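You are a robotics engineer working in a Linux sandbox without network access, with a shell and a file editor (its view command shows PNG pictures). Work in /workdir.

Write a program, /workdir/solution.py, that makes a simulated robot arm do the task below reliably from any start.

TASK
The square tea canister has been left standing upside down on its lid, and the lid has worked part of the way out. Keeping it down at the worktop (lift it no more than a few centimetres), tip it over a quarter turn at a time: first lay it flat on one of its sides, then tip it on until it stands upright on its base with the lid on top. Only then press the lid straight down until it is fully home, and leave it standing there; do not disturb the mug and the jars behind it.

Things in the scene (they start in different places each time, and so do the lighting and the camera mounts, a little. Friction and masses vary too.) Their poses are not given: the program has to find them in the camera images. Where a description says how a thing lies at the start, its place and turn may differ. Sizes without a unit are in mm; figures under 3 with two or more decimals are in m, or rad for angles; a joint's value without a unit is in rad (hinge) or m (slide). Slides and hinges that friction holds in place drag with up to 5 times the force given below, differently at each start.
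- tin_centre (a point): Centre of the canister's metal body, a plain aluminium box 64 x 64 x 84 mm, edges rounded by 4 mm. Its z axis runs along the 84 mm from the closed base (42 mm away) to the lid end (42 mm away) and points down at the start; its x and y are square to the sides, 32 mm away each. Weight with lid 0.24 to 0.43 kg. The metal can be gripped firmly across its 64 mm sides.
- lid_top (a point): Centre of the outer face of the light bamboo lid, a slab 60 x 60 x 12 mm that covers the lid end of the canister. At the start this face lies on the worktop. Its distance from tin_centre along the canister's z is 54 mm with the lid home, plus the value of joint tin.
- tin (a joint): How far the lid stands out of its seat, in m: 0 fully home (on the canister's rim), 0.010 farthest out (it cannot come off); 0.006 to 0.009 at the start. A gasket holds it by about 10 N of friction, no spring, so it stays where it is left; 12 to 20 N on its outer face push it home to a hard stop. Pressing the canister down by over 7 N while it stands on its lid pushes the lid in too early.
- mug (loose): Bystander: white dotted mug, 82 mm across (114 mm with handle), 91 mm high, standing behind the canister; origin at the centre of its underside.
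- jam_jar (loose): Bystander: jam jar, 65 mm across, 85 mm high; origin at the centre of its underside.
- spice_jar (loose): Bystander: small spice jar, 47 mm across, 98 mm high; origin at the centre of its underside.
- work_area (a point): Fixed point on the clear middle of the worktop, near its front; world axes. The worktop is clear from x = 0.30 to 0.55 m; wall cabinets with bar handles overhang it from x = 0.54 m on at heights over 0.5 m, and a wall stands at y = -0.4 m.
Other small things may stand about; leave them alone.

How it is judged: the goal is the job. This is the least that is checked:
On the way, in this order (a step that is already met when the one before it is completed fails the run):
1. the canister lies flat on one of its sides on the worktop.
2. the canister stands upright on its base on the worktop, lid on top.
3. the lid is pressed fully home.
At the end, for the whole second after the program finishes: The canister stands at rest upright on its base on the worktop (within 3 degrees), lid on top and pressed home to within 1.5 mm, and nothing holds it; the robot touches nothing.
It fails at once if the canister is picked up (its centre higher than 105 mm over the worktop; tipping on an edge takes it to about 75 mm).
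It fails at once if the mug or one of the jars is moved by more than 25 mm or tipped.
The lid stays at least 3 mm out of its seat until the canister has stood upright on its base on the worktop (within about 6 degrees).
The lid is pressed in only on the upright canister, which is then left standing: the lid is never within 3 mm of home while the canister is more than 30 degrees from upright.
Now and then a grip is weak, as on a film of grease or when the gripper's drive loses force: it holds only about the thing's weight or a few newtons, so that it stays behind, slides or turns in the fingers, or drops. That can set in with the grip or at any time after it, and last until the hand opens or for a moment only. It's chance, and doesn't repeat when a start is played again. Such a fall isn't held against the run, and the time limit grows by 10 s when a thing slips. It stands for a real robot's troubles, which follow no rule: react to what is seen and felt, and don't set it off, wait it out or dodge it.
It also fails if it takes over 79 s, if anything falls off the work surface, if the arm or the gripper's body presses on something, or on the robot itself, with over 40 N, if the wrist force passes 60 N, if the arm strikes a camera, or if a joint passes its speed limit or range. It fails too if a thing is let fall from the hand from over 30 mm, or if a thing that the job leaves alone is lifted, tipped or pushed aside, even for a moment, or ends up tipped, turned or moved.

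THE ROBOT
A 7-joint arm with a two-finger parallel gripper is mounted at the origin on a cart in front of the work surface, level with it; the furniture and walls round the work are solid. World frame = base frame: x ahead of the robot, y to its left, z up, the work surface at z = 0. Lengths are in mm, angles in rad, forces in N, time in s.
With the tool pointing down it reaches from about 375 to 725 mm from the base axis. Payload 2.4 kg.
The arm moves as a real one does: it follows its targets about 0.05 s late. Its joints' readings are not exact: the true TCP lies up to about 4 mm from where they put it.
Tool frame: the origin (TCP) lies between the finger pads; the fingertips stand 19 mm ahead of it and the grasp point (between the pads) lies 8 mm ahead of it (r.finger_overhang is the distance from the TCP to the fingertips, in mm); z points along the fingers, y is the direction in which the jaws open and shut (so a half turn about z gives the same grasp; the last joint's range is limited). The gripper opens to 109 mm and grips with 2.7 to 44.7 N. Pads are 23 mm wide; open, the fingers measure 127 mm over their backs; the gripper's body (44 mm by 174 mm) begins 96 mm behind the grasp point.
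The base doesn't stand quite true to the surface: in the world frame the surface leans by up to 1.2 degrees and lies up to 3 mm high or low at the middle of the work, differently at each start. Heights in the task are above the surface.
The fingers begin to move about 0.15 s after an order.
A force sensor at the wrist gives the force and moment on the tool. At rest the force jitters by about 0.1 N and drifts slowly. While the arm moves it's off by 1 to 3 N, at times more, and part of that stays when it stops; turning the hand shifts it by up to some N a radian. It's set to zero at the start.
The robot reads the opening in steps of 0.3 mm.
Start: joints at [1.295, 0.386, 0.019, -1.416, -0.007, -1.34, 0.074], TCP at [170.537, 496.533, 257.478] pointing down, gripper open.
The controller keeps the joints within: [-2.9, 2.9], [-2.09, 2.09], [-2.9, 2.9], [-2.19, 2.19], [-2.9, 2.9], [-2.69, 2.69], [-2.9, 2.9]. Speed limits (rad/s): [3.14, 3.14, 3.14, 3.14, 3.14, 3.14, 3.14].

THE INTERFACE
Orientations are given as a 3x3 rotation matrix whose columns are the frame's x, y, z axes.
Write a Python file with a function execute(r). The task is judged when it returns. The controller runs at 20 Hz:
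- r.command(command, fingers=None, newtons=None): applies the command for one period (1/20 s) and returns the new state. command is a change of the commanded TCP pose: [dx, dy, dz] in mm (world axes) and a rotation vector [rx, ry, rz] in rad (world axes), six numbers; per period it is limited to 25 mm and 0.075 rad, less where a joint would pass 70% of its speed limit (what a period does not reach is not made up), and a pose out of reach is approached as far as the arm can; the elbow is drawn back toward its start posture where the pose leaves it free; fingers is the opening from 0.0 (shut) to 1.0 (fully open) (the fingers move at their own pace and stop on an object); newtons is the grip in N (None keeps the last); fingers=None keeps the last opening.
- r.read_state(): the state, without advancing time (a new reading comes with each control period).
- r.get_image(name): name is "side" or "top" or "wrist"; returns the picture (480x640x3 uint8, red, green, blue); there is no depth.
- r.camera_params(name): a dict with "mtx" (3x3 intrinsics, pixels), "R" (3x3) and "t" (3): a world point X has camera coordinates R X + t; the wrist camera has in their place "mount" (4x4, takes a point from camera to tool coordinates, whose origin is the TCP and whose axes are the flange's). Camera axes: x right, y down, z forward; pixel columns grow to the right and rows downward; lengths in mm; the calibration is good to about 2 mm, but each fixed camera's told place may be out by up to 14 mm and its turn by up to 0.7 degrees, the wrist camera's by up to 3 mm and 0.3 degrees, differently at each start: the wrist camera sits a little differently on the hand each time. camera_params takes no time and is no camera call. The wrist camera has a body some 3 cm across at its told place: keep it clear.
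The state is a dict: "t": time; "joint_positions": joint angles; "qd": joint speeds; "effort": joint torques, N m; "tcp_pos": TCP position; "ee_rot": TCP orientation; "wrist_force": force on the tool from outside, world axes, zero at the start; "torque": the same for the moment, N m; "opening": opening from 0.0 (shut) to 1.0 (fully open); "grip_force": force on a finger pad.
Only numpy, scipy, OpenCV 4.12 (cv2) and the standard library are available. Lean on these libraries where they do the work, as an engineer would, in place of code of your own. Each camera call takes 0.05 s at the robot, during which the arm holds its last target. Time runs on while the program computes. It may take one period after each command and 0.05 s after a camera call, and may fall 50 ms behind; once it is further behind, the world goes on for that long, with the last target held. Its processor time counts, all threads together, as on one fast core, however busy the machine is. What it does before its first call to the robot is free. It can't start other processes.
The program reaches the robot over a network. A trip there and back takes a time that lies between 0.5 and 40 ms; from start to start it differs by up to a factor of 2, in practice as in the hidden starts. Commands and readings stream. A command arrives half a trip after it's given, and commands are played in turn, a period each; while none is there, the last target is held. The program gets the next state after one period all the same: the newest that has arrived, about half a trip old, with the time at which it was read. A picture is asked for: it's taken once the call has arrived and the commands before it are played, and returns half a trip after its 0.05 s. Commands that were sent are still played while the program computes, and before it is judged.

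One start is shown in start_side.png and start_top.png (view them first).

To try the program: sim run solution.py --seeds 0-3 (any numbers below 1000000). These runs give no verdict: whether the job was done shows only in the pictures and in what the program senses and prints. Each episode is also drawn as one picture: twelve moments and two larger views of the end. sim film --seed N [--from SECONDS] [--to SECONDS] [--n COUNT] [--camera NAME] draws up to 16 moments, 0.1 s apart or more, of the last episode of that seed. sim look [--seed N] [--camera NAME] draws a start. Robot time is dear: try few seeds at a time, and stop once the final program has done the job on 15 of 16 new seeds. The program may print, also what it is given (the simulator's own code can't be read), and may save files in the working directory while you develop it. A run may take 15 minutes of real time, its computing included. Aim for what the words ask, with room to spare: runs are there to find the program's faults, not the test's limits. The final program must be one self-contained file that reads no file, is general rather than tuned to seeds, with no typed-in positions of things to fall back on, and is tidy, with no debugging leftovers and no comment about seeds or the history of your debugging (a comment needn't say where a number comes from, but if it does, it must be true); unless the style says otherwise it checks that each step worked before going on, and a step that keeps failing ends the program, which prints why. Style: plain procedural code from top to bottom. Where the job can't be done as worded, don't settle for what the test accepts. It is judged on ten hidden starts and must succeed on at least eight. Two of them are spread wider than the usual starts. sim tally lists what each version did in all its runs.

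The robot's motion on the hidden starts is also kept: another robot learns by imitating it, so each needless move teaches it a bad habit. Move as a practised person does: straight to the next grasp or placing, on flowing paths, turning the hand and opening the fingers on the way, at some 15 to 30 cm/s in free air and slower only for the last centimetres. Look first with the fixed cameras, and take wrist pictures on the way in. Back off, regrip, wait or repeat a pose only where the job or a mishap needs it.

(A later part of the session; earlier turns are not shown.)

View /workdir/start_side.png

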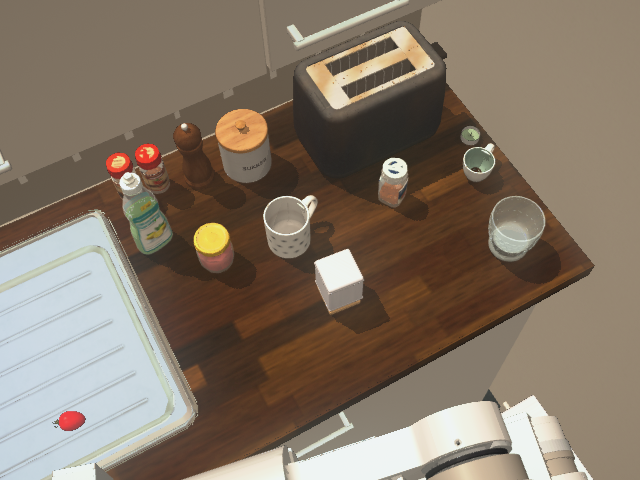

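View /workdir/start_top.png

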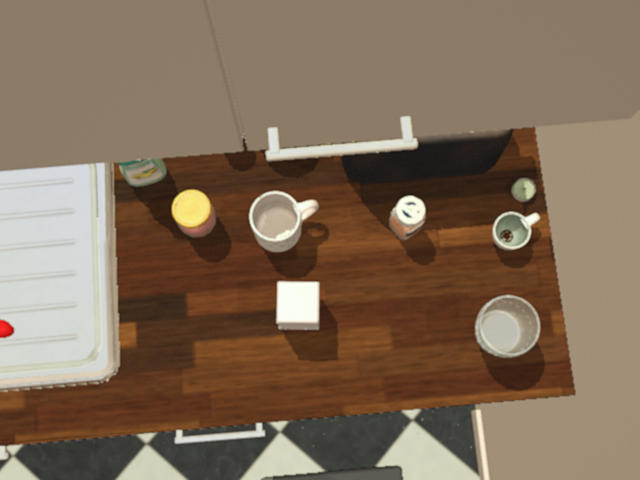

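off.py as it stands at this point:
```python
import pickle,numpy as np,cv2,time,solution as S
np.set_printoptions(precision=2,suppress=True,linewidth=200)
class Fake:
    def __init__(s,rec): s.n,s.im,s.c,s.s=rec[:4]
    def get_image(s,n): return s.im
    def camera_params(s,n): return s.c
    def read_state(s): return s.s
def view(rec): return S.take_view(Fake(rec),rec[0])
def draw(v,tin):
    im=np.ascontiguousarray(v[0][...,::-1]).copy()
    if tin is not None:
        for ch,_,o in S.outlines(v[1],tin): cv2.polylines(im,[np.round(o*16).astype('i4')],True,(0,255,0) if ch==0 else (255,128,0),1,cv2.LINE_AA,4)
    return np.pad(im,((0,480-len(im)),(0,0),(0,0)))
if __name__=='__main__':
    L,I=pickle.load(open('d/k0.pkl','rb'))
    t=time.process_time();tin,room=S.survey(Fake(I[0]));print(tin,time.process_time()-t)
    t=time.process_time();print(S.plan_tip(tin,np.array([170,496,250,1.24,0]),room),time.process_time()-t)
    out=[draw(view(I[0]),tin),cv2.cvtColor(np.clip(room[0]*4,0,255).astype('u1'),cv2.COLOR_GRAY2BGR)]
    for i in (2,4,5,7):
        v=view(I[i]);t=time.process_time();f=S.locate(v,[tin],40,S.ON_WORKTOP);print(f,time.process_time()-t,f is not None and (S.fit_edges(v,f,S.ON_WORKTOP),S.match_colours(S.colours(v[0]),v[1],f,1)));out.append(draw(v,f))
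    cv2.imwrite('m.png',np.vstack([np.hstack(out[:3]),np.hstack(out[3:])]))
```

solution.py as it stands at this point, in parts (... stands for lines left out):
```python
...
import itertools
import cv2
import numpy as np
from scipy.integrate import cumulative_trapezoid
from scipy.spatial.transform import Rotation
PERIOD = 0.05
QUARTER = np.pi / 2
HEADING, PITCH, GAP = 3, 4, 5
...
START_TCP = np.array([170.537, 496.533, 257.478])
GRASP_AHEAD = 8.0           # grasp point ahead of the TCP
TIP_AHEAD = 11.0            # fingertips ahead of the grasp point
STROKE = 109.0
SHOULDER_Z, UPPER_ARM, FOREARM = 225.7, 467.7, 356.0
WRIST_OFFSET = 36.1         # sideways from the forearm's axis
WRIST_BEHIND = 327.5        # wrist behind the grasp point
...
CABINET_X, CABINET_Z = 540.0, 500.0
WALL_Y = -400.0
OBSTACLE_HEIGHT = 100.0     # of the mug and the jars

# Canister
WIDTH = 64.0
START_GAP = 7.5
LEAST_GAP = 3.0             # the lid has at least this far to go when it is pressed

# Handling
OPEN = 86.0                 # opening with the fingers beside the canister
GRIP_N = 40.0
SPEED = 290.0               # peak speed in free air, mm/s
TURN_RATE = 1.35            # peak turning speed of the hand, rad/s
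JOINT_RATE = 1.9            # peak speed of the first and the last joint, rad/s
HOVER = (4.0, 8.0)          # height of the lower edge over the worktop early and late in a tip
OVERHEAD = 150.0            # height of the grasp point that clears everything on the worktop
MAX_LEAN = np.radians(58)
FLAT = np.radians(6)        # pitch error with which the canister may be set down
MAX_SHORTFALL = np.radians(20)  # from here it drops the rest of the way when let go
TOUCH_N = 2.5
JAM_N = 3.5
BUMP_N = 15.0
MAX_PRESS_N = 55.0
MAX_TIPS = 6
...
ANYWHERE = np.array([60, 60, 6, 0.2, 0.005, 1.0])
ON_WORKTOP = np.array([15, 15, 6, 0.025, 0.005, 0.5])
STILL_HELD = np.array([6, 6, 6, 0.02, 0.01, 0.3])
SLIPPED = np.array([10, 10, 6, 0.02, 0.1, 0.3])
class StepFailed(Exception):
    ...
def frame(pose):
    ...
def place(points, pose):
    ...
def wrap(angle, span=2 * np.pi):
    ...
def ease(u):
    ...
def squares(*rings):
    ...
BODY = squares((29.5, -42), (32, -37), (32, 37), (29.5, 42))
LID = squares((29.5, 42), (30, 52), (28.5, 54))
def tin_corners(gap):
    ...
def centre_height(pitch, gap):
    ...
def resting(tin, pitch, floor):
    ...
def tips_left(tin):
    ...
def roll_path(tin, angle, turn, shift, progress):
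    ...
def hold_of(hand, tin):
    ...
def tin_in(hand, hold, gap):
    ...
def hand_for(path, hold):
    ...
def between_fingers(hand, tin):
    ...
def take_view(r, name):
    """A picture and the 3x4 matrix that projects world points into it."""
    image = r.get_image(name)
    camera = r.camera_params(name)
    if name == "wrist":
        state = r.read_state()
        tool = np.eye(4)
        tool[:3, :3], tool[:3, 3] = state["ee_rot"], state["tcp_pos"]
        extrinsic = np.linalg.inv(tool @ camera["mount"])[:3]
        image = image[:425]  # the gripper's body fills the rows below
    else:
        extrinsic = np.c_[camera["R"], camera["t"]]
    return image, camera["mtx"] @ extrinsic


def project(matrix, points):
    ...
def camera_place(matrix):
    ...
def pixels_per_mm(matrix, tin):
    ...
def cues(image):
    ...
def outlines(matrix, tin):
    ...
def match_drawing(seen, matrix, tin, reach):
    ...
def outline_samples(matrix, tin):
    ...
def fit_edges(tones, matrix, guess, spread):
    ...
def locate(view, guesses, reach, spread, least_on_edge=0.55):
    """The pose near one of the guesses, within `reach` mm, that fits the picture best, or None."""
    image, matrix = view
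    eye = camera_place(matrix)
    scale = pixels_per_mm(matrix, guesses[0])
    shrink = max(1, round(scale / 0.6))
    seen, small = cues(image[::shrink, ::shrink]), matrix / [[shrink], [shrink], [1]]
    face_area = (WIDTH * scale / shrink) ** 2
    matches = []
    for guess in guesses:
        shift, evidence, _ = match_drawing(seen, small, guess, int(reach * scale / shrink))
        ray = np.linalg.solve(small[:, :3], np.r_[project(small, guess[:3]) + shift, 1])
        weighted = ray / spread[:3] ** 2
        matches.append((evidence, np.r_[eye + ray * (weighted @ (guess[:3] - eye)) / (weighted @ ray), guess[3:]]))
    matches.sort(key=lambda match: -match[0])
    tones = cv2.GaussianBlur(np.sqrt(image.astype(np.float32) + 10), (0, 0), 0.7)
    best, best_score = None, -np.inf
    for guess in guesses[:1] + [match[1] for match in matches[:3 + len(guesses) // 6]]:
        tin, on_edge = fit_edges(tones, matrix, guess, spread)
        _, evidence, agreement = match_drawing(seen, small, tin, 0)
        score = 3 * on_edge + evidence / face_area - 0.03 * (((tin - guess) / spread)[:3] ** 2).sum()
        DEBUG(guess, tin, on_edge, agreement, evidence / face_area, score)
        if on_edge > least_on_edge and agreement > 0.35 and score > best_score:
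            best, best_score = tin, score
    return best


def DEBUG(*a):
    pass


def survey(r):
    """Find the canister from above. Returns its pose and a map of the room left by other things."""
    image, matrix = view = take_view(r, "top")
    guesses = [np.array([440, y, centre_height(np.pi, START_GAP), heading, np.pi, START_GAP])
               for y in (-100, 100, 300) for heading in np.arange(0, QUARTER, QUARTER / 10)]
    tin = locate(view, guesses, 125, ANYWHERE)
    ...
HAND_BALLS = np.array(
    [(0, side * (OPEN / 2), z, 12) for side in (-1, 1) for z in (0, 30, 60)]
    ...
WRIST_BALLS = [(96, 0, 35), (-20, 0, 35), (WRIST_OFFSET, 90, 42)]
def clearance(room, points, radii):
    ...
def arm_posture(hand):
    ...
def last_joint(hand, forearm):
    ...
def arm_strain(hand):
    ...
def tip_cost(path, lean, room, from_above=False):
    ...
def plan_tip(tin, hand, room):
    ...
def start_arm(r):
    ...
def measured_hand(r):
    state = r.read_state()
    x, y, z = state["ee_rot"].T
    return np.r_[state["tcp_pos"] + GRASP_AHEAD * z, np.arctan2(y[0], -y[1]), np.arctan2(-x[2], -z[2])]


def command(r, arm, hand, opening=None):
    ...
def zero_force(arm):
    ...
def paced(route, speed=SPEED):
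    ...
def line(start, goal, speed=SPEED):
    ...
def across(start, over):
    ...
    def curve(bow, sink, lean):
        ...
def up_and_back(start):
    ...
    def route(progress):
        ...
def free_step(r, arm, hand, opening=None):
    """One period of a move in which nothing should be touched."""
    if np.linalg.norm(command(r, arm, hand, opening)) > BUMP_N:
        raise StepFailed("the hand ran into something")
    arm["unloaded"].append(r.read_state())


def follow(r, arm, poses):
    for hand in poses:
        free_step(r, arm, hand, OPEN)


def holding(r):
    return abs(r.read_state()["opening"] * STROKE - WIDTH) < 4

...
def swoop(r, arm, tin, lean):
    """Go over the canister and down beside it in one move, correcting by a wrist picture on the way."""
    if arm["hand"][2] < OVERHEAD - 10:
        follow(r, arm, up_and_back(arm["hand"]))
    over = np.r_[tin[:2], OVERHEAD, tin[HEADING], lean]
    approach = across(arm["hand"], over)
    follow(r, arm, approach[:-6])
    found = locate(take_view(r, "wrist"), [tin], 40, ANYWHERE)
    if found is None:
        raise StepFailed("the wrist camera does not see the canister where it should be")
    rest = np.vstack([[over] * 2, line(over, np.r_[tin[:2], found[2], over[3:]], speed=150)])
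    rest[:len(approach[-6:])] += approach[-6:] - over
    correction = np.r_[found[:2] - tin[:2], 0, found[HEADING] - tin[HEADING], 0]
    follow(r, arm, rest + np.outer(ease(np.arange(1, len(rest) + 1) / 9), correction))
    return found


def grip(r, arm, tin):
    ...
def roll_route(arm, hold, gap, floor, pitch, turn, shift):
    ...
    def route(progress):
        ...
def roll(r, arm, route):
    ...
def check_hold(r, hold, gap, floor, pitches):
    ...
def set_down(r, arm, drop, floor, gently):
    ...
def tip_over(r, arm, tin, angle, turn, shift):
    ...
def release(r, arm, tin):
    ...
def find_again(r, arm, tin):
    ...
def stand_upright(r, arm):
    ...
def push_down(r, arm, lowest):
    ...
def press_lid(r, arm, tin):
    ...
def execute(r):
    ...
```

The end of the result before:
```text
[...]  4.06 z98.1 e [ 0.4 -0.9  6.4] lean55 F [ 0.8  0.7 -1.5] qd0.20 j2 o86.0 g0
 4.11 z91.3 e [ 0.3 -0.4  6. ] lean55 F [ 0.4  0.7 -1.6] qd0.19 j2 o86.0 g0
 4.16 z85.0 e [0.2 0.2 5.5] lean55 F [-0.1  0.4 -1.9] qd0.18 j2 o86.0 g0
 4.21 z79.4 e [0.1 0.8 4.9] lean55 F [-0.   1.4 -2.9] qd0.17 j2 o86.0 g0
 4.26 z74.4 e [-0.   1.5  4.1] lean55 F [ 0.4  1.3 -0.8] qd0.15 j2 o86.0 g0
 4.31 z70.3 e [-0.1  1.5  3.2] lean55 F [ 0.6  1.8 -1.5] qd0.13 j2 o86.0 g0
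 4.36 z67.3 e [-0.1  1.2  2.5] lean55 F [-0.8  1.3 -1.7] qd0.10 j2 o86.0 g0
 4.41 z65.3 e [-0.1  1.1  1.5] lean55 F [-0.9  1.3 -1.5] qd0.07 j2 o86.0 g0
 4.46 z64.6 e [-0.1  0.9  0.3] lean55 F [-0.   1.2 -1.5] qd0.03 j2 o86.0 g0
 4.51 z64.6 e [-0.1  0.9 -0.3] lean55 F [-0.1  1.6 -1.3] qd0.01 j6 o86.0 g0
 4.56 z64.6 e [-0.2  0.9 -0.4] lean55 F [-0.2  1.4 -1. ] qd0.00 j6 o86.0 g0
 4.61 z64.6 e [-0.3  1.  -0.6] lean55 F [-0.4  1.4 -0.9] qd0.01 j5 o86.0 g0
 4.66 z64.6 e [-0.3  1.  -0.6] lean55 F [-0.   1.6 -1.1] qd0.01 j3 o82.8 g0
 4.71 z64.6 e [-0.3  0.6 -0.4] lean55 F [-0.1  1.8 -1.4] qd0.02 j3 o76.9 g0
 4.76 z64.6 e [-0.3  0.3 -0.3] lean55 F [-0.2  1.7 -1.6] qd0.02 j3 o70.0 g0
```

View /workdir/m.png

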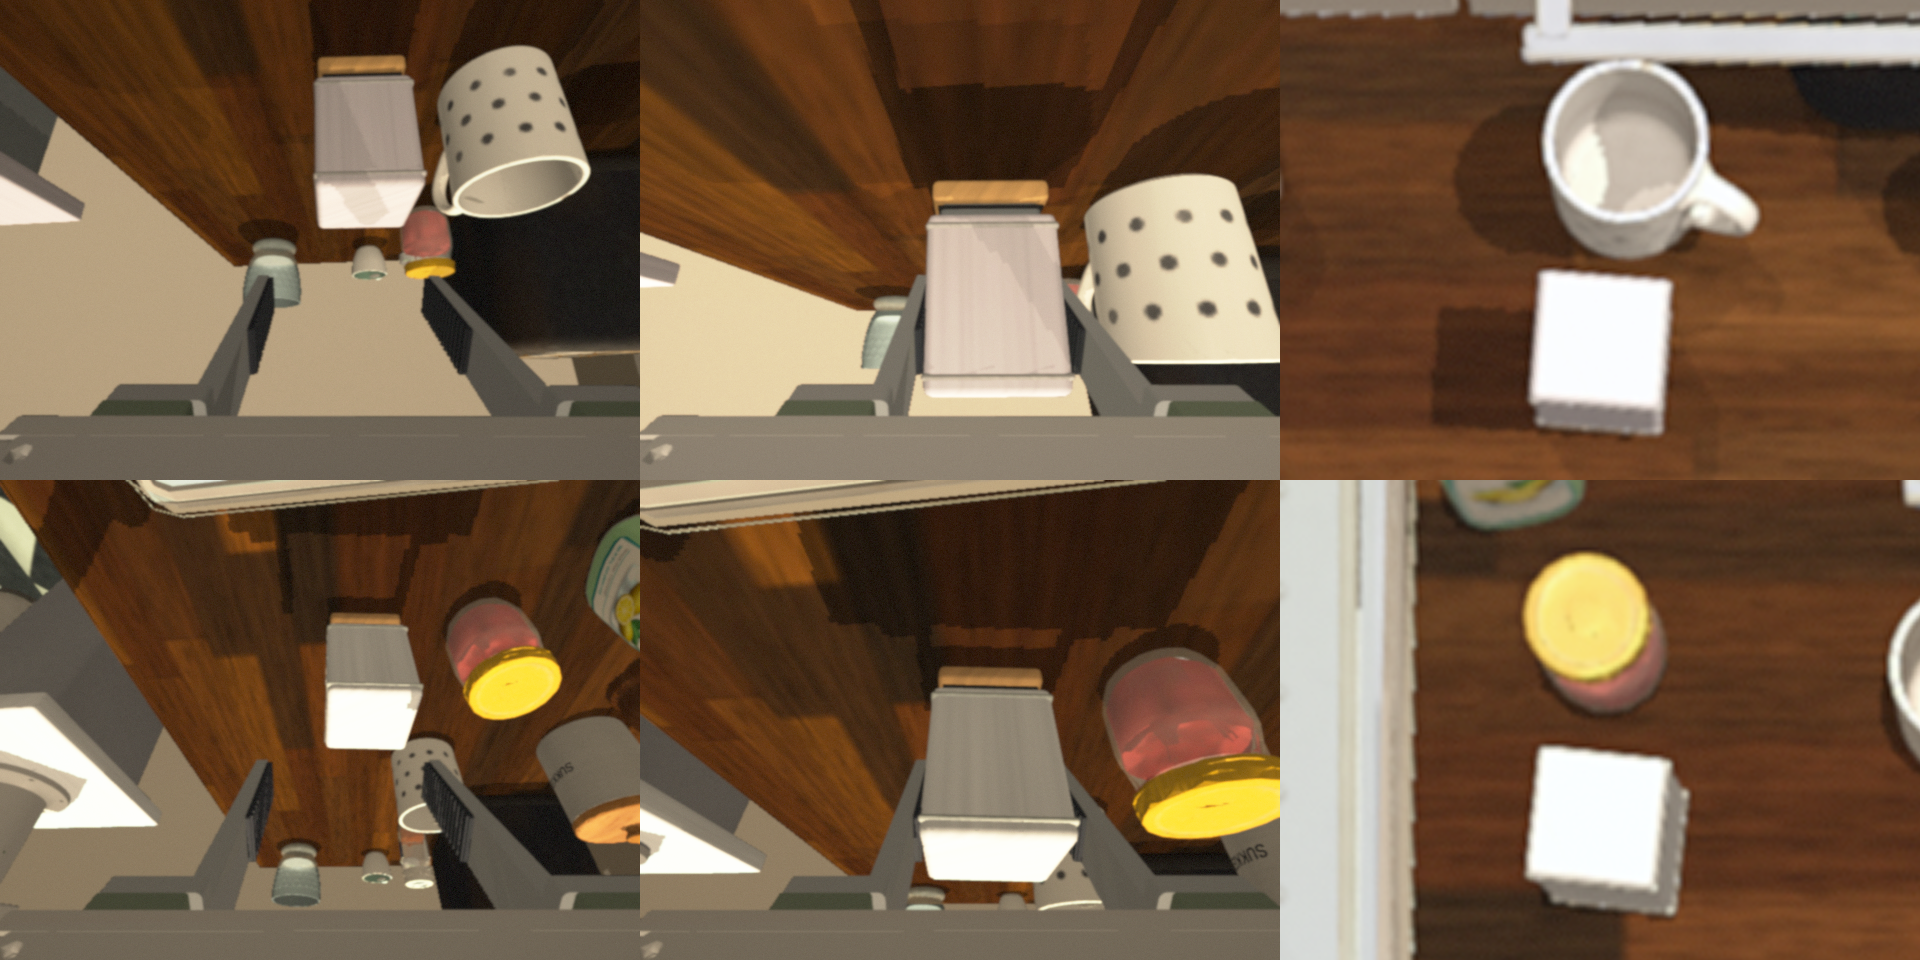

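```bash
cd /workdir; OMP_NUM_THREADS=1 python3 - <<'E'
from off import *
import glob
for f in sorted(glob.glob('d/[b-eA-D]_*.pkl')):
    L,I=pickle.load(open(f,'rb'))
    if len(I)<4: continue
    t=S.survey(Fake(I[0]))[0];k=I[1][4];sb=L[k-1][2];sa=I[1][3]
    a=S.locate(view(I[1]),[t],40,S.ANYWHERE);b=S.locate(view(I[1][:3]+(sb,)),[t],40,S.ANYWHERE)
    h=S.measured_hand(Fake(I[2]));a2=a.copy();a2[3]=h[3];g=S.locate(view(I[2]),[a2],15,S.ON_WORKTOP);F=S.frame(np.r_[0,0,0,h[3],0])
    j=I[2][4];c=[(round(l[2]['opening']*109),round(float((l[2]['wrist_force']-L[j-6][2]['wrist_force'])@F[:,1]),1)) for l in L[j-3:j]]
    print(f,'dt %.3f'%(sa['t']-sb['t']),'after',(a-g)[:3]@F,'before',(b-g)[:3]@F,c)
E
```

```text
d/A_015511.pkl dt 0.058 after [-3.98 -0.11 -1.39] before [-0.4   7.69  0.12] [(71, 2.0), (64, 2.3), (64, -0.1)]
d/B_064384.pkl dt 0.058 after [-6.86 -2.29 -0.84] before [0.13 3.69 1.25] [(77, 0.2), (70, 1.4), (64, -0.7)]
d/C_648650.pkl dt 0.058 after [-2.43 -2.59 -1.16] before [ 0.72  3.14 -0.2 ] [(77, 0.8), (70, 3.1), (64, 0.7)]
d/D_041509.pkl dt 0.058 after [-3.66 -0.96 -1.26] before [ 1.06  1.1  -0.59] [(77, -0.0), (70, 0.0), (64, 0.0)]
d/b_129586.pkl dt 0.058 after [-4.38 -1.06 -1.22] before [0.24 4.07 0.58] [(77, 0.1), (70, 2.2), (64, -1.1)]
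d/b_173376.pkl dt 0.058 after [ 0.7  -0.12  1.76] before [3.96 5.69 3.14] [(77, -0.5), (70, 0.8), (64, 0.2)]
d/b_249053.pkl dt 0.058 after [-2.71 -1.34  0.26] before [0.89 1.74 1.1 ] [(77, 0.4), (70, 0.3), (64, 0.9)]
d/b_439155.pkl dt 0.058 after [-7.49 -0.57 -0.75] before [1.82 1.1  0.93] [(77, -0.0), (70, 0.1), (64, 0.3)]
d/c_249053.pkl dt 0.058 after [-2.67 -1.31  0.35] before [0.95 1.81 1.26] [(77, -0.3), (70, 0.1), (64, -0.4)]
d/c_338788.pkl dt 0.058 after [-2.61 -0.65  0.22] before [1.57 1.82 1.14] [(77, -0.1), (70, 0.0), (64, 0.2)]
d/c_438575.pkl dt 0.058 after [-5.6   0.01 -0.66] before [-0.1   3.4   0.25] [(77, -0.0), (70, 0.9), (64, -2.4)]
d/c_615281.pkl dt 0.058 after [-4.38 -0.3  -1.59] before [ 2.67 -3.1  -0.89] [(77, 0.1), (70, -0.1), (64, 0.7)]
d/e_117579.pkl dt 0.058 after [-5.42 -0.72  0.13] before [1.14 0.74 1.2 ] [(77, 0.3), (70, 0.1), (64, -0.8)]
d/e_199157.pkl dt 0.058 after [-1.43 -1.35 -1.27] before [ 2.49  1.71 -0.35] [(77, -0.0), (70, 0.1), (64, 0.2)]
d/e_389532.pkl dt 0.058 after [-4.47 -0.73 -0.01] before [0.59 2.93 0.76] [(77, -0.0), (70, 0.1), (64, -0.3)]
d/e_631150.pkl dt 0.058 after [-3.2   0.79 -1.7 ] before [ 1.41  2.59 -0.63] [(77, 0.0), (70, 0.0), (64, -0.2)]
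```

```bash
cd /workdir; python3 - <<'E'
s=open('/workdir/solution.py').read()
def rep(a,b):
    global s
    assert s.count(a)==1,a
    s=s.replace(a,b)
rep('''    image = r.get_image(name)
''','''    before = r.read_state()
    image = r.get_image(name)
''')
rep('''        state = r.read_state()
        tool = np.eye(4)
        tool[:3, :3], tool[:3, 3] = state["ee_rot"], state["tcp_pos"]
''','''        after = r.read_state()
        tool = np.eye(4)  # the picture is taken between the two readings
        tool[:3, :3] = Rotation.from_matrix([before["ee_rot"], after["ee_rot"]]).mean().as_matrix()
        tool[:3, 3] = (before["tcp_pos"] + after["tcp_pos"]) / 2
''')
rep("OPEN = 86.0                 # opening with the fingers beside the canister","NARROW = 82.0               # opening on the way down, when a jar may stand close by\nOPEN = 87.0                 # opening after letting go")
rep('''def follow(r, arm, poses):
    for hand in poses:
        free_step(r, arm, hand, OPEN)''','''def follow(r, arm, poses, opening=None):
    for hand in poses:
        free_step(r, arm, hand, opening)''')
rep("approach[:-6])","approach[:-6], NARROW)")
rep("/ 9), correction))","/ 9), correction), NARROW)")
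rep("        DEBUG(guess, tin, on_edge, agreement, evidence / face_area, score)\n","")
rep("def DEBUG(*a):\n    pass\n\n\n","")
open('/workdir/solution.py','w').write(s)
E
cat > go.sh <<'E'
sed 's/^        if on_edge > least_on_edge/        DEBUG(guess, tin, on_edge, agreement, score)\n&/' solution.py | cat - rec.py $3 > dev.py; echo "_TAG='$1'" >> dev.py; sim run dev.py --seeds $2
E
sed -n 1,400p solution.py
```

```bash
cd /workdir; sed -n '401,$p' solution.py
```

```text
"""Stand an upside-down tea canister on its base in two quarter turns, then press its lid home.

The jaws take the canister across its sides at its centre and roll it over its lower edge, the
hand leaning from one side to the other. Between the two tips the open fingers stay beside it
while the hand leans back.

Poses are plain vectors (mm, rad). Their orientation is a heading about the vertical followed
by a pitch about the jaws' axis:
    hand = [x, y, z of the grasp point, heading, lean]   lean 0: pointing down
    tin  = [x, y, z of the centre, heading, pitch, gap]  pitch 0: upright, pi: on its lid
The wrist camera is on the side of the hand that the heading points to.
"""
import itertools

import cv2
import numpy as np
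from scipy.integrate import cumulative_trapezoid
from scipy.spatial.transform import Rotation

PERIOD = 0.05
QUARTER = np.pi / 2
HEADING, PITCH, GAP = 3, 4, 5

# Robot
START_TCP = np.array([170.537, 496.533, 257.478])
GRASP_AHEAD = 8.0           # grasp point ahead of the TCP
TIP_AHEAD = 11.0            # fingertips ahead of the grasp point
STROKE = 109.0
SHOULDER_Z, UPPER_ARM, FOREARM = 225.7, 467.7, 356.0
WRIST_OFFSET = 36.1         # sideways from the forearm's axis
WRIST_BEHIND = 327.5        # wrist behind the grasp point

# Room
CABINET_X, CABINET_Z = 540.0, 500.0
WALL_Y = -400.0
OBSTACLE_HEIGHT = 100.0     # of the mug and the jars

# Canister
WIDTH = 64.0
START_GAP = 7.5
LEAST_GAP = 3.0             # the lid has at least this far to go when it is pressed

# Handling
NARROW = 82.0               # opening on the way down, when a jar may stand close by
OPEN = 87.0                 # opening after letting go
GRIP_N = 40.0
SPEED = 290.0               # peak speed in free air, mm/s
TURN_RATE = 1.35            # peak turning speed of the hand, rad/s
JOINT_RATE = 1.9            # peak speed of the first and the last joint, rad/s
HOVER = (4.0, 8.0)          # height of the lower edge over the worktop early and late in a tip
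OVERHEAD = 150.0            # height of the grasp point that clears everything on the worktop
MAX_LEAN = np.radians(58)
FLAT = np.radians(6)        # pitch error with which the canister may be set down
MAX_SHORTFALL = np.radians(20)  # from here it drops the rest of the way when let go
TOUCH_N = 2.5
JAM_N = 3.5
BUMP_N = 15.0
MAX_PRESS_N = 55.0
MAX_TIPS = 6

# How far each figure of a guessed canister pose may be out
ANYWHERE = np.array([60, 60, 6, 0.2, 0.005, 1.0])
ON_WORKTOP = np.array([15, 15, 6, 0.025, 0.005, 0.5])
STILL_HELD = np.array([6, 6, 6, 0.02, 0.01, 0.3])
SLIPPED = np.array([10, 10, 6, 0.02, 0.1, 0.3])


class StepFailed(Exception):
    """A step did not work."""


# ---------------------------------------------------------------- geometry

def frame(pose):
    """Rotation matrix of a pose, or of an array of poses."""
    ch, sh = np.cos(pose[..., HEADING]), np.sin(pose[..., HEADING])
    cp, sp = np.cos(pose[..., PITCH]), np.sin(pose[..., PITCH])
    entries = [ch * cp, -sh, ch * sp, sh * cp, ch, sh * sp, -sp, 0 * sp, cp]
    return np.stack(entries, -1).reshape(pose.shape[:-1] + (3, 3))


def place(points, pose):
    """World coordinates of points given in the frame of a pose, or of an array of poses."""
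    return points @ np.swapaxes(frame(pose), -1, -2) + pose[..., None, :3]


def wrap(angle, span=2 * np.pi):
    return (angle + span / 2) % span - span / 2


def ease(u):
    u = np.clip(u, 0, 1)
    return u * u * (3 - 2 * u)


def squares(*rings):
    """Corners of squares about the z axis, each given as (half width, z)."""
    return np.array([(sx * half, sy * half, z) for half, z in rings for sx in (-1, 1) for sy in (-1, 1)])


BODY = squares((29.5, -42), (32, -37), (32, 37), (29.5, 42))
LID = squares((29.5, 42), (30, 52), (28.5, 54))


def tin_corners(gap):
    """Corners of the body and the lid in the canister's frame, for a gap or an array of gaps."""
    return np.vstack([BODY, LID]) + np.multiply.outer(gap, [[0, 0, 0]] * len(BODY) + [[0, 0, 1]] * len(LID))


def centre_height(pitch, gap):
    """Height of the centre when the canister touches the worktop at this pitch."""
    x, _, z = tin_corners(gap).T
    pitch = np.asarray(pitch)[..., None]
    return (x * np.sin(pitch) - z * np.cos(pitch)).max(-1)


def resting(tin, pitch, floor):
    """The canister at the same place, resting on the worktop at the given pitch."""
    return np.array([tin[0], tin[1], floor + centre_height(pitch, tin[GAP]), tin[HEADING], pitch, tin[GAP]])


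def tips_left(tin):
    return round(abs(wrap(tin[PITCH])) / QUARTER)


def roll_path(tin, angle, turn, shift, progress):
    """Poses of the canister rolling over its edge by `angle` while it turns and shifts a little.

    All but `progress` may be arrays of alternatives."""
    path = np.repeat(tin[..., None, :], len(progress), -2)
    path[..., HEADING] += np.multiply.outer(turn, progress)
    path[..., PITCH] += np.multiply.outer(angle, progress)
    height = centre_height(path[..., PITCH], tin[..., GAP].max())
    for axis, along in enumerate((np.cos, np.sin)):
        path[..., axis] += cumulative_trapezoid(height * along(path[..., HEADING]), path[..., PITCH], initial=0)
        path[..., axis] += np.multiply.outer(shift[..., axis], progress)
    path[..., 2] += height - height[..., :1]
    return path


def hold_of(hand, tin):
    """How the canister sits in the hand: its centre in the hand's frame and its pitch against the lean."""
    return np.r_[frame(hand).T @ (tin[:3] - hand[:3]), tin[PITCH] - hand[PITCH]]


def tin_in(hand, hold, gap):
    return np.r_[hand[:3] + frame(hand) @ hold[:3], hand[HEADING], hand[PITCH] + hold[3], gap]


def hand_for(path, hold):
    hand = path[..., :5] - [0, 0, 0, 0, hold[3]]
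    hand[..., :3] -= frame(hand) @ hold[:3]
    return hand


def between_fingers(hand, tin):
    ahead, aside, above = hold_of(hand, tin)[:3]
    return abs(aside) < 8 and np.hypot(ahead, above) < 60 and abs(hand[HEADING] - tin[HEADING]) < 0.15


# ---------------------------------------------------------------- seeing

def take_view(r, name):
    """A picture and the 3x4 matrix that projects world points into it."""
    before = r.read_state()
    image = r.get_image(name)
    camera = r.camera_params(name)
    if name == "wrist":
        after = r.read_state()
        tool = np.eye(4)  # the picture is taken between the two readings
        tool[:3, :3] = Rotation.from_matrix([before["ee_rot"], after["ee_rot"]]).mean().as_matrix()
        tool[:3, 3] = (before["tcp_pos"] + after["tcp_pos"]) / 2
        extrinsic = np.linalg.inv(tool @ camera["mount"])[:3]
        image = image[:425]  # the gripper's body fills the rows below
    else:
        extrinsic = np.c_[camera["R"], camera["t"]]
    return image, camera["mtx"] @ extrinsic


def project(matrix, points):
    q = points @ matrix[:, :3].T + matrix[:, 3]
    return q[..., :2] / q[..., 2:]


def camera_place(matrix):
    return -np.linalg.solve(matrix[:, :3], matrix[:, 3])


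def pixels_per_mm(matrix, tin):
    return np.linalg.norm(np.cross(matrix[0, :3], matrix[2, :3])) / np.linalg.norm(tin[:3] - camera_place(matrix))


def cues(image):
    """How much each pixel looks like bare metal (channel 0) and like bamboo (channel 1), from -1 to 1.

    Channel 2, summed over a region, gives the length of its border along which it is paler inside."""
    red, green, blue = cv2.split(image.astype(np.float32) + 1)
    bright = np.clip((green - 55) / 25, 0, 1)
    grey = np.clip((blue / green - 0.69) / 0.08, 0, 1)
    metal = bright * grey * np.clip((green / red - 0.78) / 0.07, 0, 1)
    bamboo = bright * (1 - grey) * np.clip((green / red - 0.6) / 0.07, 0, 1)
    down, right = np.gradient(cv2.GaussianBlur(np.sqrt(blue), (0, 0), 1.3))
    steep = np.hypot(down, right) + 0.4
    bulge = -np.gradient(down / steep, axis=0) - np.gradient(right / steep, axis=1)
    return np.dstack([2 * metal - 1, 2 * bamboo - 1, bulge])


def outlines(matrix, tin):
    """Outlines of the body and the lid, the farther one first: (channel, corner indices, pixels)."""
    pixels = project(matrix, place(tin_corners(tin[GAP]), tin)).astype(np.float32)
    parts = []
    for channel, corners in enumerate(np.split(np.arange(len(pixels)), [len(BODY)])):
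        hull = corners[cv2.convexHull(pixels[corners], returnPoints=False).ravel()]
        parts.append((channel, hull, pixels[hull]))
    lid_nearer = (camera_place(matrix) - tin[:3]) @ frame(tin)[:, 2] > 42
    return parts if lid_nearer else parts[::-1]


def match_drawing(seen, matrix, tin, reach):
    """Slide a drawing of the canister up to `reach` pixels over the map of cues.

    Returns the best pixel shift, the evidence for it and how well the colours agree inside the outline."""
    parts = outlines(matrix, tin)
    pixels = np.vstack([part[2] for part in parts])
    size = np.minimum(np.ptp(pixels, axis=0), seen.shape[1])
    corner = np.round(pixels.min(0))
    width, height = (size.astype(int) + 2).tolist()
    drawing = np.zeros((height, width, 3), np.float32)
    for channel, _, outline in parts:
        cv2.fillConvexPoly(drawing, np.round(outline - corner).astype(np.int32), (1 - channel, channel, 0.5 * width))
    window = cv2.warpAffine(seen, np.c_[np.eye(2), reach - corner], (width + 2 * reach, height + 2 * reach))
    _, evidence, _, (x, y) = cv2.minMaxLoc(cv2.matchTemplate(window, drawing, cv2.TM_CCORR))
    colour = (window[y:y + height, x:x + width] * drawing)[..., :2]
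    return np.array([x, y]) - reach, evidence, colour.sum() / (abs(colour).sum() + 1)


def outline_samples(matrix, tin):
    """Points along the visible outline, as weights of the model's corners, and their outward normals."""
    weights, normals = [], []
    far, near = outlines(matrix, tin)
    unit = np.eye(len(BODY) + len(LID))
    for part in (far, near):
        _, hull, pixels = part
        for i in range(len(hull)):
            side = pixels[i] - pixels[i - 1]
            length = np.hypot(*side)
            for u in np.linspace(0, 1, int(length / 6) + 2)[1:-1]:
                if part is near or cv2.pointPolygonTest(near[2], (pixels[i - 1] + u * side).tolist(), True) < -2:
                    weights.append((1 - u) * unit[hull[i - 1]] + u * unit[hull[i]])
                    normals.append([side[1] / length, -side[0] / length])
    return np.array(weights), np.array(normals)


def fit_edges(tones, matrix, guess, spread):
    """Fit the pose to the edges in the picture: (pose, share of the outline that lies on an edge).

    `spread` is how far each figure of the guess may be out. A slight twist of the picture is
    fitted as well, since neither the worktop nor the camera is quite true."""
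    steps = np.diag([0.1, 0.1, 0.1, 0.002, 0.002, 0.1])
    firmness = np.r_[spread, 0.02] ** -2.0
    tin = guess.copy()
    for reach in np.maximum(np.round(np.array([8, 5, 3, 1.5]) * pixels_per_mm(matrix, guess)), 2):
        weights, normals = outline_samples(matrix, tin)
        poses = np.vstack([tin, tin + steps])
        pixels, *moved = project(matrix, weights @ place(tin_corners(poses[:, GAP]), poses))
        twist = (pixels - pixels.mean(0))[:, ::-1] * [-1, 1]
        slopes = (np.array([*((moved - pixels) / steps.sum(0)[:, None, None]), twist]) * normals).sum(2).T
        offsets = np.arange(-reach - 1, reach + 1.1, 0.5)
        probes = (pixels[:, None] + offsets[:, None] * normals[:, None]).astype(np.float32)
        profile = cv2.remap(tones, probes, None, cv2.INTER_LINEAR, borderMode=cv2.BORDER_REPLICATE)
        drop, offsets = profile[:, :-4] - profile[:, 4:], offsets[2:-2]
        contrast = np.linalg.norm(drop, axis=2) + 0.2 * drop.sum(2)  # mostly paler than what is behind it
        best = (contrast * np.exp(-(offsets / reach) ** 2)).argmax(1)
        in_view = ((pixels > 2) & (pixels < np.array(tones.shape[1::-1]) - 3)).all(1)
        strength = in_view * np.clip((contrast[np.arange(len(best)), best] - 0.7) / 1.5, 0, 1)
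        change = np.zeros(7)
        for _ in range(5):
            misfit = offsets[best] - slopes @ change
            trust = 0.2 * strength / (1 + (2.5 * misfit / reach) ** 2) ** 2
            change = np.linalg.solve(slopes.T * trust @ slopes + np.diag(firmness),
                                     slopes.T * trust @ offsets[best] + np.r_[guess - tin, 0] * firmness)
        tin += change[:6]
    on_edge = np.sqrt(strength) * (abs(misfit) < 1.8)
    return tin, on_edge.sum() / max(in_view.sum(), 0.6 * len(in_view))


def locate(view, guesses, reach, spread, least_on_edge=0.55):
    """The pose near one of the guesses, within `reach` mm, that fits the picture best, or None."""
    image, matrix = view
    eye = camera_place(matrix)
    scale = pixels_per_mm(matrix, guesses[0])
    shrink = max(1, round(scale / 0.6))
    seen, small = cues(image[::shrink, ::shrink]), matrix / [[shrink], [shrink], [1]]
    face_area = (WIDTH * scale / shrink) ** 2
    matches = []
    for guess in guesses:
        shift, evidence, _ = match_drawing(seen, small, guess, int(reach * scale / shrink))
        ray = np.linalg.solve(small[:, :3], np.r_[project(small, guess[:3]) + shift, 1])
        weighted = ray / spread[:3] ** 2
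        matches.append((evidence, np.r_[eye + ray * (weighted @ (guess[:3] - eye)) / (weighted @ ray), guess[3:]]))
    matches.sort(key=lambda match: -match[0])
    tones = cv2.GaussianBlur(np.sqrt(image.astype(np.float32) + 10), (0, 0), 0.7)
    best, best_score = None, -np.inf
    for guess in guesses[:1] + [match[1] for match in matches[:3 + len(guesses) // 6]]:
        tin, on_edge = fit_edges(tones, matrix, guess, spread)
        _, evidence, agreement = match_drawing(seen, small, tin, 0)
        score = 3 * on_edge + evidence / face_area - 0.03 * (((tin - guess) / spread)[:3] ** 2).sum()
        if on_edge > least_on_edge and agreement > 0.35 and score > best_score:
            best, best_score = tin, score
    return best


def survey(r):
    """Find the canister from above. Returns its pose and a map of the room left by other things."""
    image, matrix = view = take_view(r, "top")
    guesses = [np.array([440, y, centre_height(np.pi, START_GAP), heading, np.pi, START_GAP])
               for y in (-100, 100, 300) for heading in np.arange(0, QUARTER, QUARTER / 10)]
    tin = locate(view, guesses, 125, ANYWHERE)
    if tin is None:
        raise StepFailed("the canister is not to be seen on the worktop")
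    paler = cv2.morphologyEx(image, cv2.MORPH_TOPHAT, np.ones((71, 71), np.uint8))
    taken = ((paler[..., 2] > 65) | (paler[..., 1] > 80) | (image[..., 1] > 150)).astype(np.uint8)
    for _, _, outline in outlines(matrix, tin):
        cv2.fillConvexPoly(taken, np.round(outline).astype(np.int32), 0)
        cv2.polylines(taken, [np.round(outline).astype(np.int32)], True, 0, 4)
    in_front = project(matrix, np.array([[320, -900, 0], [320, 900, 0], [0, 900, 0], [0, -900, 0]]))
    cv2.fillConvexPoly(taken, in_front.astype(np.int32), 0)  # the floor and the cart
    taken = cv2.morphologyEx(taken, cv2.MORPH_OPEN, np.ones((3, 3), np.uint8))
    return tin, (cv2.distanceTransform(1 - taken, cv2.DIST_L2, 5) / pixels_per_mm(matrix, tin), matrix)


# ---------------------------------------------------------------- planning

# Balls (x, y, z in the hand's frame, radius) on the fingers, the gripper's body, the camera and the flange.
HAND_BALLS = np.array(
    [(0, side * (OPEN / 2), z, 12) for side in (-1, 1) for z in (0, 30, 60)]
    + [(x, y, 96, 0) for x in (-22, 22) for y in (-87, -44, 0, 44, 87)]
    + [(83, 16, 167, 22), (0, 0, 190, 45)])
# Balls (along the wrist's hinge, back along the forearm, radius) on the wrist's motor and the forearm.
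WRIST_BALLS = [(96, 0, 35), (-20, 0, 35), (WRIST_OFFSET, 90, 42)]


def clearance(room, points, radii):
    """Least distance from a set of balls to the things in the top picture, all taken to be tall."""
    distance, matrix = room
    above = np.maximum(points[..., 2] - OBSTACLE_HEIGHT, 0)
    pixels = project(matrix, points - above[..., None] * [0, 0, 1]).astype(int)
    beside = distance[pixels[..., 1].clip(0, distance.shape[0] - 1), pixels[..., 0].clip(0, distance.shape[1] - 1)]
    return (np.hypot(beside, above) - radii).min(-1)


def arm_posture(hand):
    """Rough elbow-up posture for hand poses: the wrist's place, the directions of its hinge and of
    the forearm, and the arm's span."""
    back = frame(hand)[..., 2]
    wrist = hand[..., :3] + WRIST_BEHIND * back
    hinge = np.zeros(3)
    for _ in range(2):
        end = wrist + WRIST_OFFSET * hinge - [0, 0, SHOULDER_Z]
        span = np.linalg.norm(end, axis=-1)
        bend = np.arccos(np.clip((span ** 2 + FOREARM ** 2 - UPPER_ARM ** 2) / (2 * span * FOREARM), -1, 1))
        slope = np.arcsin(end[..., 2] / span) - bend
        bearing = np.arctan2(end[..., 1], end[..., 0])
        forearm = np.stack([np.cos(slope) * np.cos(bearing), np.cos(slope) * np.sin(bearing), np.sin(slope)], -1)
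        hinge = np.cross(back, forearm)
        hinge /= np.linalg.norm(hinge, axis=-1, keepdims=True)
    return wrist, hinge, forearm, span


def last_joint(hand, forearm):
    in_hand = (forearm[..., None] * frame(hand)).sum(-2)
    return np.arctan2(in_hand[..., 1], in_hand[..., 0])


def arm_strain(hand):
    """Penalty for hand poses near the limits of the elbow or the last joint, the wall or the cabinets."""
    wrist, hinge, forearm, span = arm_posture(hand)
    excess = [(430 - span) / 5, (span - 750) / 10, (abs(last_joint(hand, forearm)) - 2.65) / 0.06,
              (wrist[..., 0] - CABINET_X - 60) / 15, (WALL_Y + 130 - wrist[..., 1]) / 12]
    for aside, behind, radius in WRIST_BALLS:
        ball = wrist + aside * hinge - behind * forearm
        free = np.hypot(np.maximum(CABINET_X - ball[..., 0], 0), np.maximum(CABINET_Z - ball[..., 2], 0))
        excess.append((radius + 22 - free) / 4)
    return (np.maximum(excess, 0) ** 2).sum(0)


def tip_cost(path, lean, room, from_above=False):
    """Penalty for tips, each a canister path and a first lean, that crowd other things or the arm."""
    hand = path[..., :5].copy()
    hand[..., PITCH] += (lean - path[:, 0, PITCH])[:, None]
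    gap = np.minimum(clearance(room, place(HAND_BALLS[:, :3], hand), HAND_BALLS[:, 3]),
                     clearance(room, place(squares((32, -42), (32, 10), (30, 62)), path), 0))
    off_middle = np.maximum(abs(path[:, -1, 0] - 425) - 45, 0)
    cost = ((np.maximum(28 - gap, 0) / 6) ** 2 + arm_strain(hand)).sum(1) + (off_middle / 12) ** 2
    if from_above:
        hand[:, 0, 2] = OVERHEAD
        cost += arm_strain(hand[:, 0])
    return cost
```

```text
def plan_tip(tin, hand, room):
    """Choose the next tip, as near to plain rolling as the room allows.

    Returns the canister's pose with the heading to grip it at, the first lean, and the angle,
    turn and shift of the roll."""
    on_lid = tips_left(tin) == 2
    first = wrap(tin[HEADING] - QUARTER, QUARTER if on_lid else np.pi) + QUARTER
    ways = []
    for heading in first + np.array([-1, 0, 1] if on_lid else [0]) * QUARTER:
        flipped = np.cos(heading - tin[HEADING]) < 0
        pitch = np.round(wrap(-tin[PITCH] if flipped else tin[PITCH]) / QUARTER) * QUARTER
        if 0 <= heading <= np.pi:
            ways += [(heading, pitch, sign) for sign in ((-1, 1) if on_lid else (-np.sign(pitch),))]
    shifts = (-90, -60, -30, 0, 30, 60, 90)
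    options = np.array([way + rest for way in ways for rest in itertools.product(
        np.radians([35, 45, 55]), np.radians([-75, -55, -35, -18, 0, 18, 35, 55, 75]), shifts, shifts)])
    starts = np.tile(tin, (len(options), 1))
    starts[:, [HEADING, PITCH]] = options[:, :2]
    angle, lean, turn, shift = options[:, 2] * QUARTER, -options[:, 2] * options[:, 3], options[:, 4], options[:, 5:]
    progress = np.linspace(0, 1, 5)
    path = roll_path(starts, angle, turn, shift, progress)
    cost = tip_cost(path, lean, room, from_above=not between_fingers(hand, tin))
    cost += 2 * abs(turn) + np.hypot(*shift.T) / 30 + 3 * abs(abs(lean) - QUARTER / 2)
    cost += abs(starts[:, HEADING] - hand[HEADING])
    if on_lid:
        cost += tip_cost(roll_path(path[:, -1], angle, 0 * turn, 0 * shift, progress), -angle / 2, room)
    best = cost.argmin()
    return starts[best], lean[best], angle[best], turn[best], shift[best]


# ---------------------------------------------------------------- moving and feeling

def start_arm(r):
    """The record of the commanded pose and of the force sensor's error."""
    rotation = r.read_state()["ee_rot"]
    hand = np.r_[START_TCP - [0, 0, GRASP_AHEAD], np.arctan2(rotation[1, 0], rotation[0, 0]), 0]
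    return {"hand": hand, "unloaded": [], "bias": np.zeros(3), "zero": np.zeros(3)}


def measured_hand(r):
    state = r.read_state()
    x, y, z = state["ee_rot"].T
    return np.r_[state["tcp_pos"] + GRASP_AHEAD * z, np.arctan2(y[0], -y[1]), np.arctan2(-x[2], -z[2])]


def command(r, arm, hand, opening=None):
    """Spend one period going to a hand pose. Returns the force on the tool."""
    before, after = frame(arm["hand"]), frame(hand)
    travel = hand[:3] - arm["hand"][:3] + GRASP_AHEAD * (after[:, 2] - before[:, 2])
    turn = Rotation.from_matrix(after @ before.T).as_rotvec()
    state = r.command(np.r_[travel, turn], None if opening is None else opening / STROKE, GRIP_N)
    arm["hand"] = hand.copy()
    return state["wrist_force"] - state["ee_rot"] @ arm["bias"] - arm["zero"]


def zero_force(arm):
    """Fit the sensor's error, a part that turns with the hand and a fixed part, to readings in free air."""
    rotations = np.array([state["ee_rot"] for state in arm["unloaded"]])
    forces = np.array([state["wrist_force"] for state in arm["unloaded"]])
    design = (rotations - rotations.mean(0)).reshape(-1, 3)
    arm["bias"] = np.linalg.solve(design.T @ design + 0.1 * np.eye(3), design.T @ forces.ravel())
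    arm["zero"] = (forces - rotations @ arm["bias"])[-8:].mean(0)


def paced(route, speed=SPEED):
    """Hand poses, one per period, along a route (a function of progress), eased and within the speeds."""
    poses = route(ease(np.linspace(0, 1, 41)))
    steps = np.diff(poses, axis=0)
    travel = np.linalg.norm(steps[:, :3], axis=1)
    forearm = arm_posture(poses)[2]
    joints = np.diff(np.unwrap([np.arctan2(forearm[:, 1], forearm[:, 0]), last_joint(poses, forearm)]))
    slowest = max(travel.max() / speed, np.hypot(*steps[:, 3:].T).max() / TURN_RATE, abs(joints).max() / JOINT_RATE)
    count = int(max(len(steps) * slowest, 0.09 * np.sqrt(travel.sum()), 0.2) / PERIOD) + 1
    return route(ease(np.linspace(0, 1, count + 1)))[1:]


def line(start, goal, speed=SPEED):
    return paced(lambda progress: start + np.outer(progress, goal - start), speed)


def across(start, over):
    """Poses to above the canister, on the gentle curve that keeps the arm farthest from its bounds."""
    swing = abs(np.arctan2(start[1], start[0]) - np.arctan2(over[1], over[0]))
    outward = (start + over)[:2] / np.linalg.norm((start + over)[:2])

    def curve(bow, sink, lean):
        bend = np.r_[bow * swing * outward, sink * (over - start)[2], 0, lean * (over - start)[PITCH]]
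        return lambda u: start + np.outer(u, over - start) + np.outer(u * (1 - u), bend)

    routes = [curve(*shape) for shape in itertools.product((0, 100, 200), (0, 1), (0, -0.7, 0.7))]
    return paced(min(routes, key=lambda route: arm_strain(route(np.linspace(0, 1, 20))).sum().round()))


def up_and_back(start):
    """Poses that rise clear of the canister and end pointing down, the wrist in front of the cabinets."""
    lookout = np.r_[min(start[0], CABINET_X - 75), start[1], OVERHEAD, start[HEADING], 0]

    def route(progress):
        share = np.tile(ease(2 * progress[:, None] - 1), 5)
        share[:, 2] = ease(progress / 0.65)
        if start[0] == lookout[0]:
            share[:] = progress[:, None]
        return start + share * (lookout - start)

    return paced(route)


def free_step(r, arm, hand, opening=None):
    """One period of a move in which nothing should be touched."""
    if np.linalg.norm(command(r, arm, hand, opening)) > BUMP_N:
        raise StepFailed("the hand ran into something")
    arm["unloaded"].append(r.read_state())


def follow(r, arm, poses, opening=None):
    for hand in poses:
        free_step(r, arm, hand, opening)


def holding(r):
    return abs(r.read_state()["opening"] * STROKE - WIDTH) < 4


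# ---------------------------------------------------------------- the steps of the job

def swoop(r, arm, tin, lean):
    """Go over the canister and down beside it in one move, correcting by a wrist picture on the way."""
    if arm["hand"][2] < OVERHEAD - 10:
        follow(r, arm, up_and_back(arm["hand"]))
    over = np.r_[tin[:2], OVERHEAD, tin[HEADING], lean]
    approach = across(arm["hand"], over)
    follow(r, arm, approach[:-6], NARROW)
    found = locate(take_view(r, "wrist"), [tin], 40, ANYWHERE)
    if found is None:
        raise StepFailed("the wrist camera does not see the canister where it should be")
    rest = np.vstack([[over] * 2, line(over, np.r_[tin[:2], found[2], over[3:]], speed=150)])
    rest[:len(approach[-6:])] += approach[-6:] - over
    correction = np.r_[found[:2] - tin[:2], 0, found[HEADING] - tin[HEADING], 0]
    follow(r, arm, rest + np.outer(ease(np.arange(1, len(rest) + 1) / 9), correction), NARROW)
    return found


def grip(r, arm, tin):
    """Close on the canister. Returns its pose as seen between the jaws."""
    for _ in range(2):  # the fingers have not started yet
        free_step(r, arm, arm["hand"], 0.0)
    zero_force(arm)
    for _ in range(10):
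        command(r, arm, arm["hand"])
        if holding(r) and r.read_state()["grip_force"] > GRIP_N / 2:
            break
    found = locate(take_view(r, "wrist"), [tin], 15, ON_WORKTOP)
    if found is None or not holding(r):
        raise StepFailed("the jaws did not close on the canister's sides")
    return found


def roll_route(arm, hold, gap, floor, pitch, turn, shift):
    """The hand's route that rolls the held canister to the given pitch, just clear of the worktop."""
    tin = tin_in(arm["hand"], hold, gap)
    clear = tin[2] - floor - centre_height(tin[PITCH], gap)
    early_rise = max(HOVER[0] - clear, 0)
    late_rise = (HOVER[0] if np.cos(pitch) < -0.5 else HOVER[1]) - clear - early_rise

    def route(progress):
        path = roll_path(tin, pitch - tin[PITCH], turn, shift, progress)
        path[:, 2] += early_rise * ease(np.sqrt(progress) / 0.2) + late_rise * progress
        return hand_for(path, hold)

    return route


def roll(r, arm, route):
    """Follow the route until the canister jams on the worktop or is lost. Returns the share left undone."""
    poses = paced(route)
    for i, hand in enumerate(poses):
        step = hand - arm["hand"]
        jammed = command(r, arm, hand)[2] > JAM_N and i >= 4  # at first the canister is still lifting off
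        if jammed or not holding(r):
            step[2] = 0
            for share, rise in ((0.5, 3), (0.2, 2), (0, 0), (0, 0), (0, 0)):
                command(r, arm, arm["hand"] + share * step + [0, 0, rise, 0, 0])
            return 1 - ease((i + 1) / len(poses))
    return 0.0


def check_hold(r, hold, gap, floor, pitches):
    """Look how the canister sits in the hand now. Returns the same hold unless it has slipped."""
    view = take_view(r, "wrist")
    hand = measured_hand(r)
    expected = tin_in(hand, hold, gap)
    found = locate(view, [expected], 10, STILL_HELD, least_on_edge=0.68)
    if found is not None and np.linalg.norm((found - expected)[:3]) < 5:
        return hold
    along = np.r_[np.cos(hand[HEADING]), np.sin(hand[HEADING]), 0, 0, 0, 0]
    guesses = [resting(expected + offset * along, pitch, floor + 3)
               for offset in (0, -20, 20, -40, 40) for pitch in pitches]
    found = locate(view, guesses, 20, SLIPPED)
    if found is None or np.linalg.norm((found - expected)[:3]) > 45:
        return None
    return hold_of(hand, found)


def set_down(r, arm, drop, floor, gently):
    """Lower the held canister by about `drop`, until the worktop takes its weight."""
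    lowest = max(arm["hand"][2] - drop - 12, floor + 19)
    while arm["hand"][2] > lowest and holding(r):
        if command(r, arm, arm["hand"] - [0, 0, 0.4 if gently else 1.1, 0, 0])[2] > TOUCH_N:
            return


def tip_over(r, arm, tin, angle, turn, shift):
    """Roll the gripped canister a quarter turn and set it down. Returns where it should now rest.

    If it slips it is rolled on from where it is, or back if the hand can't follow nearly that far."""
    gap, first = tin[GAP], tin[PITCH]
    aim = goal = first + angle
    hold = first_hold = hold_of(measured_hand(r), tin)
    floor = tin_in(arm["hand"], hold, gap)[2] - centre_height(first, gap)
    for _ in range(3):
        undone = roll(r, arm, roll_route(arm, hold, gap, floor, aim, turn, shift))
        hold = check_hold(r, hold, gap, floor, np.linspace(first, first + angle, 10)) if holding(r) else None
        if hold is None:
            set_down(r, arm, 40, floor, gently=True)
            raise StepFailed("the canister has slipped from the grip")
        tin = tin_in(arm["hand"], hold, gap)
        turn, shift = undone * turn, undone * shift
        aim = np.clip(goal, hold[3] - MAX_LEAN, hold[3] + MAX_LEAN)
        if abs(tin[PITCH] - aim) > FLAT or abs(goal - aim) > MAX_SHORTFALL:
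            onward = roll_route(arm, hold, gap, floor, aim, turn, shift)(np.linspace(0, 1, 10))
            if abs(goal - aim) > MAX_SHORTFALL or onward[:, 2].min() < floor + 26:
                aim, goal, turn, shift = first, first, 0.0, np.zeros(2)
        if abs(tin[PITCH] - aim) <= FLAT:
            break
    set_down(r, arm, tin[2] - floor - centre_height(tin[PITCH], gap), floor, gently=tips_left(tin) == 2)
    if np.linalg.norm((hold - first_hold)[:3]) > 15 or abs(tin[PITCH] - goal) > 1.5 * FLAT:
        raise StepFailed("the canister has slipped in the grip")
    return resting(tin_in(measured_hand(r), hold, gap), goal, floor)


def release(r, arm, tin):
    """Open the fingers and check that the canister rests as it should. Returns its pose."""
    for _ in range(10):
        command(r, arm, arm["hand"], OPEN)
        if r.read_state()["opening"] * STROKE > OPEN - 8:
            break
    found = locate(take_view(r, "wrist"), [tin], 15, ON_WORKTOP, least_on_edge=0.62)
    if np.linalg.norm((measured_hand(r) - arm["hand"])[:3]) > 3:  # the controller cut a command short
        arm["hand"] = measured_hand(r)
    if found is None:
        raise StepFailed("the canister is not at rest between the fingers")
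    found[2] = (found[2] + tin[2]) / 2  # seen from opposite leans, the camera's error in height cancels
    return found


def find_again(r, arm, tin):
    """After a mishap: let go, rise, and search the worktop round the hand with the wrist camera."""
    for _ in range(8):
        command(r, arm, arm["hand"], OPEN)
    middle = (arm["hand"][:2] + tin[:2]) / 2
    for hand in up_and_back(arm["hand"]):
        command(r, arm, hand)
    floor = tin[2] - centre_height(tin[PITCH], tin[GAP])
    guesses = [resting(np.r_[middle, 0, heading, 0, tin[GAP]], pitch, floor)
               for heading in np.radians(np.arange(0, 180, 12)) for pitch in np.arange(4) * QUARTER]
    found = locate(take_view(r, "wrist"), guesses, 110, ANYWHERE)
    if found is None:
        raise StepFailed("the canister is lost from sight")
    return found


def stand_upright(r, arm):
    """Tip the canister until it stands on its base. Returns its pose."""
    tin, room = survey(r)
    for _ in range(MAX_TIPS):
        tin, lean, angle, turn, shift = plan_tip(tin, arm["hand"], room)
        try:
            if between_fingers(arm["hand"], tin):
                follow(r, arm, line(arm["hand"], np.r_[tin[:4], lean]))
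            else:
                found = swoop(r, arm, tin, lean)
                room[1][:, 3] -= room[1][:, :2] @ (found - tin)[:2]  # the top camera is out by this much
                tin = found
            tin = grip(r, arm, tin)
            tin = release(r, arm, tip_over(r, arm, tin, angle, turn, shift))
        except StepFailed as why:
            print(f"Looking again: {why}.")
            tin = find_again(r, arm, tin)
        print("The canister", ("stands on its base.", "lies on its side.", "stands on its lid.")[tips_left(tin)])
        if tips_left(tin) == 0:
            return tin
    raise StepFailed(f"the canister is not upright after {MAX_TIPS} tries")


def push_down(r, arm, lowest):
    """Push until the lid has slid in and the force climbs at its stop. Returns how far it went in."""
    touched, depth, force, drag = None, 0.0, np.zeros(3), []
    while np.linalg.norm(force) < MAX_PRESS_N and measured_hand(r)[2] > lowest:
        force = command(r, arm, arm["hand"] - [0, 0, 0.7 if force[2] < 36 else 0.25, 0, 0])
        if force[2] < TOUCH_N:
            touched = None
            continue
        if touched is None:
            touched = measured_hand(r)[2]
        depth = touched - measured_hand(r)[2]
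        if 1 < depth <= LEAST_GAP:
            drag.append(force[2])
        if drag and depth > LEAST_GAP and force[2] > np.median(drag) + 12:
            break
    print(f"The lid went in {depth:.1f} mm, with {force[2]:.0f} N at the end.")
    return depth


def press_lid(r, arm, tin):
    """Rise, shutting the fingers on the way, press the lid home with the fingertips and withdraw."""
    on_lid = tin[2] + 54 + tin[GAP] + TIP_AHEAD
    above = np.r_[tin[:2], on_lid + 18, arm["hand"][HEADING], 0]
    for hand in line(arm["hand"], above):
        free_step(r, arm, hand, 0.0 if hand[2] > on_lid else OPEN)
    for hand in above - np.outer(np.cumsum([0.3, 0.7, 1.1, 1.4, 1.5, 1.5, 1.4, 1.2, 1.0, 0.9]), [0, 0, 1, 0, 0]):
        free_step(r, arm, hand, 0.0)
    zero_force(arm)
    depth = push_down(r, arm, on_lid - 22)
    for hand in line(arm["hand"], above + [0, 0, 5, 0, 0]):
        command(r, arm, hand)
    if depth < LEAST_GAP:
        raise StepFailed("the lid does not go home")
    if locate(take_view(r, "wrist"), [np.r_[tin[:5], 0]], 15, ON_WORKTOP) is None:
        raise StepFailed("the canister is not seen upright after the press")


def execute(r):
    arm = start_arm(r)
    try:
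        press_lid(r, arm, stand_upright(r, arm))
    except StepFailed as why:
        print(f"Stopped: {why}.")
    else:
        print("Done: the canister stands upright with its lid home.")
```

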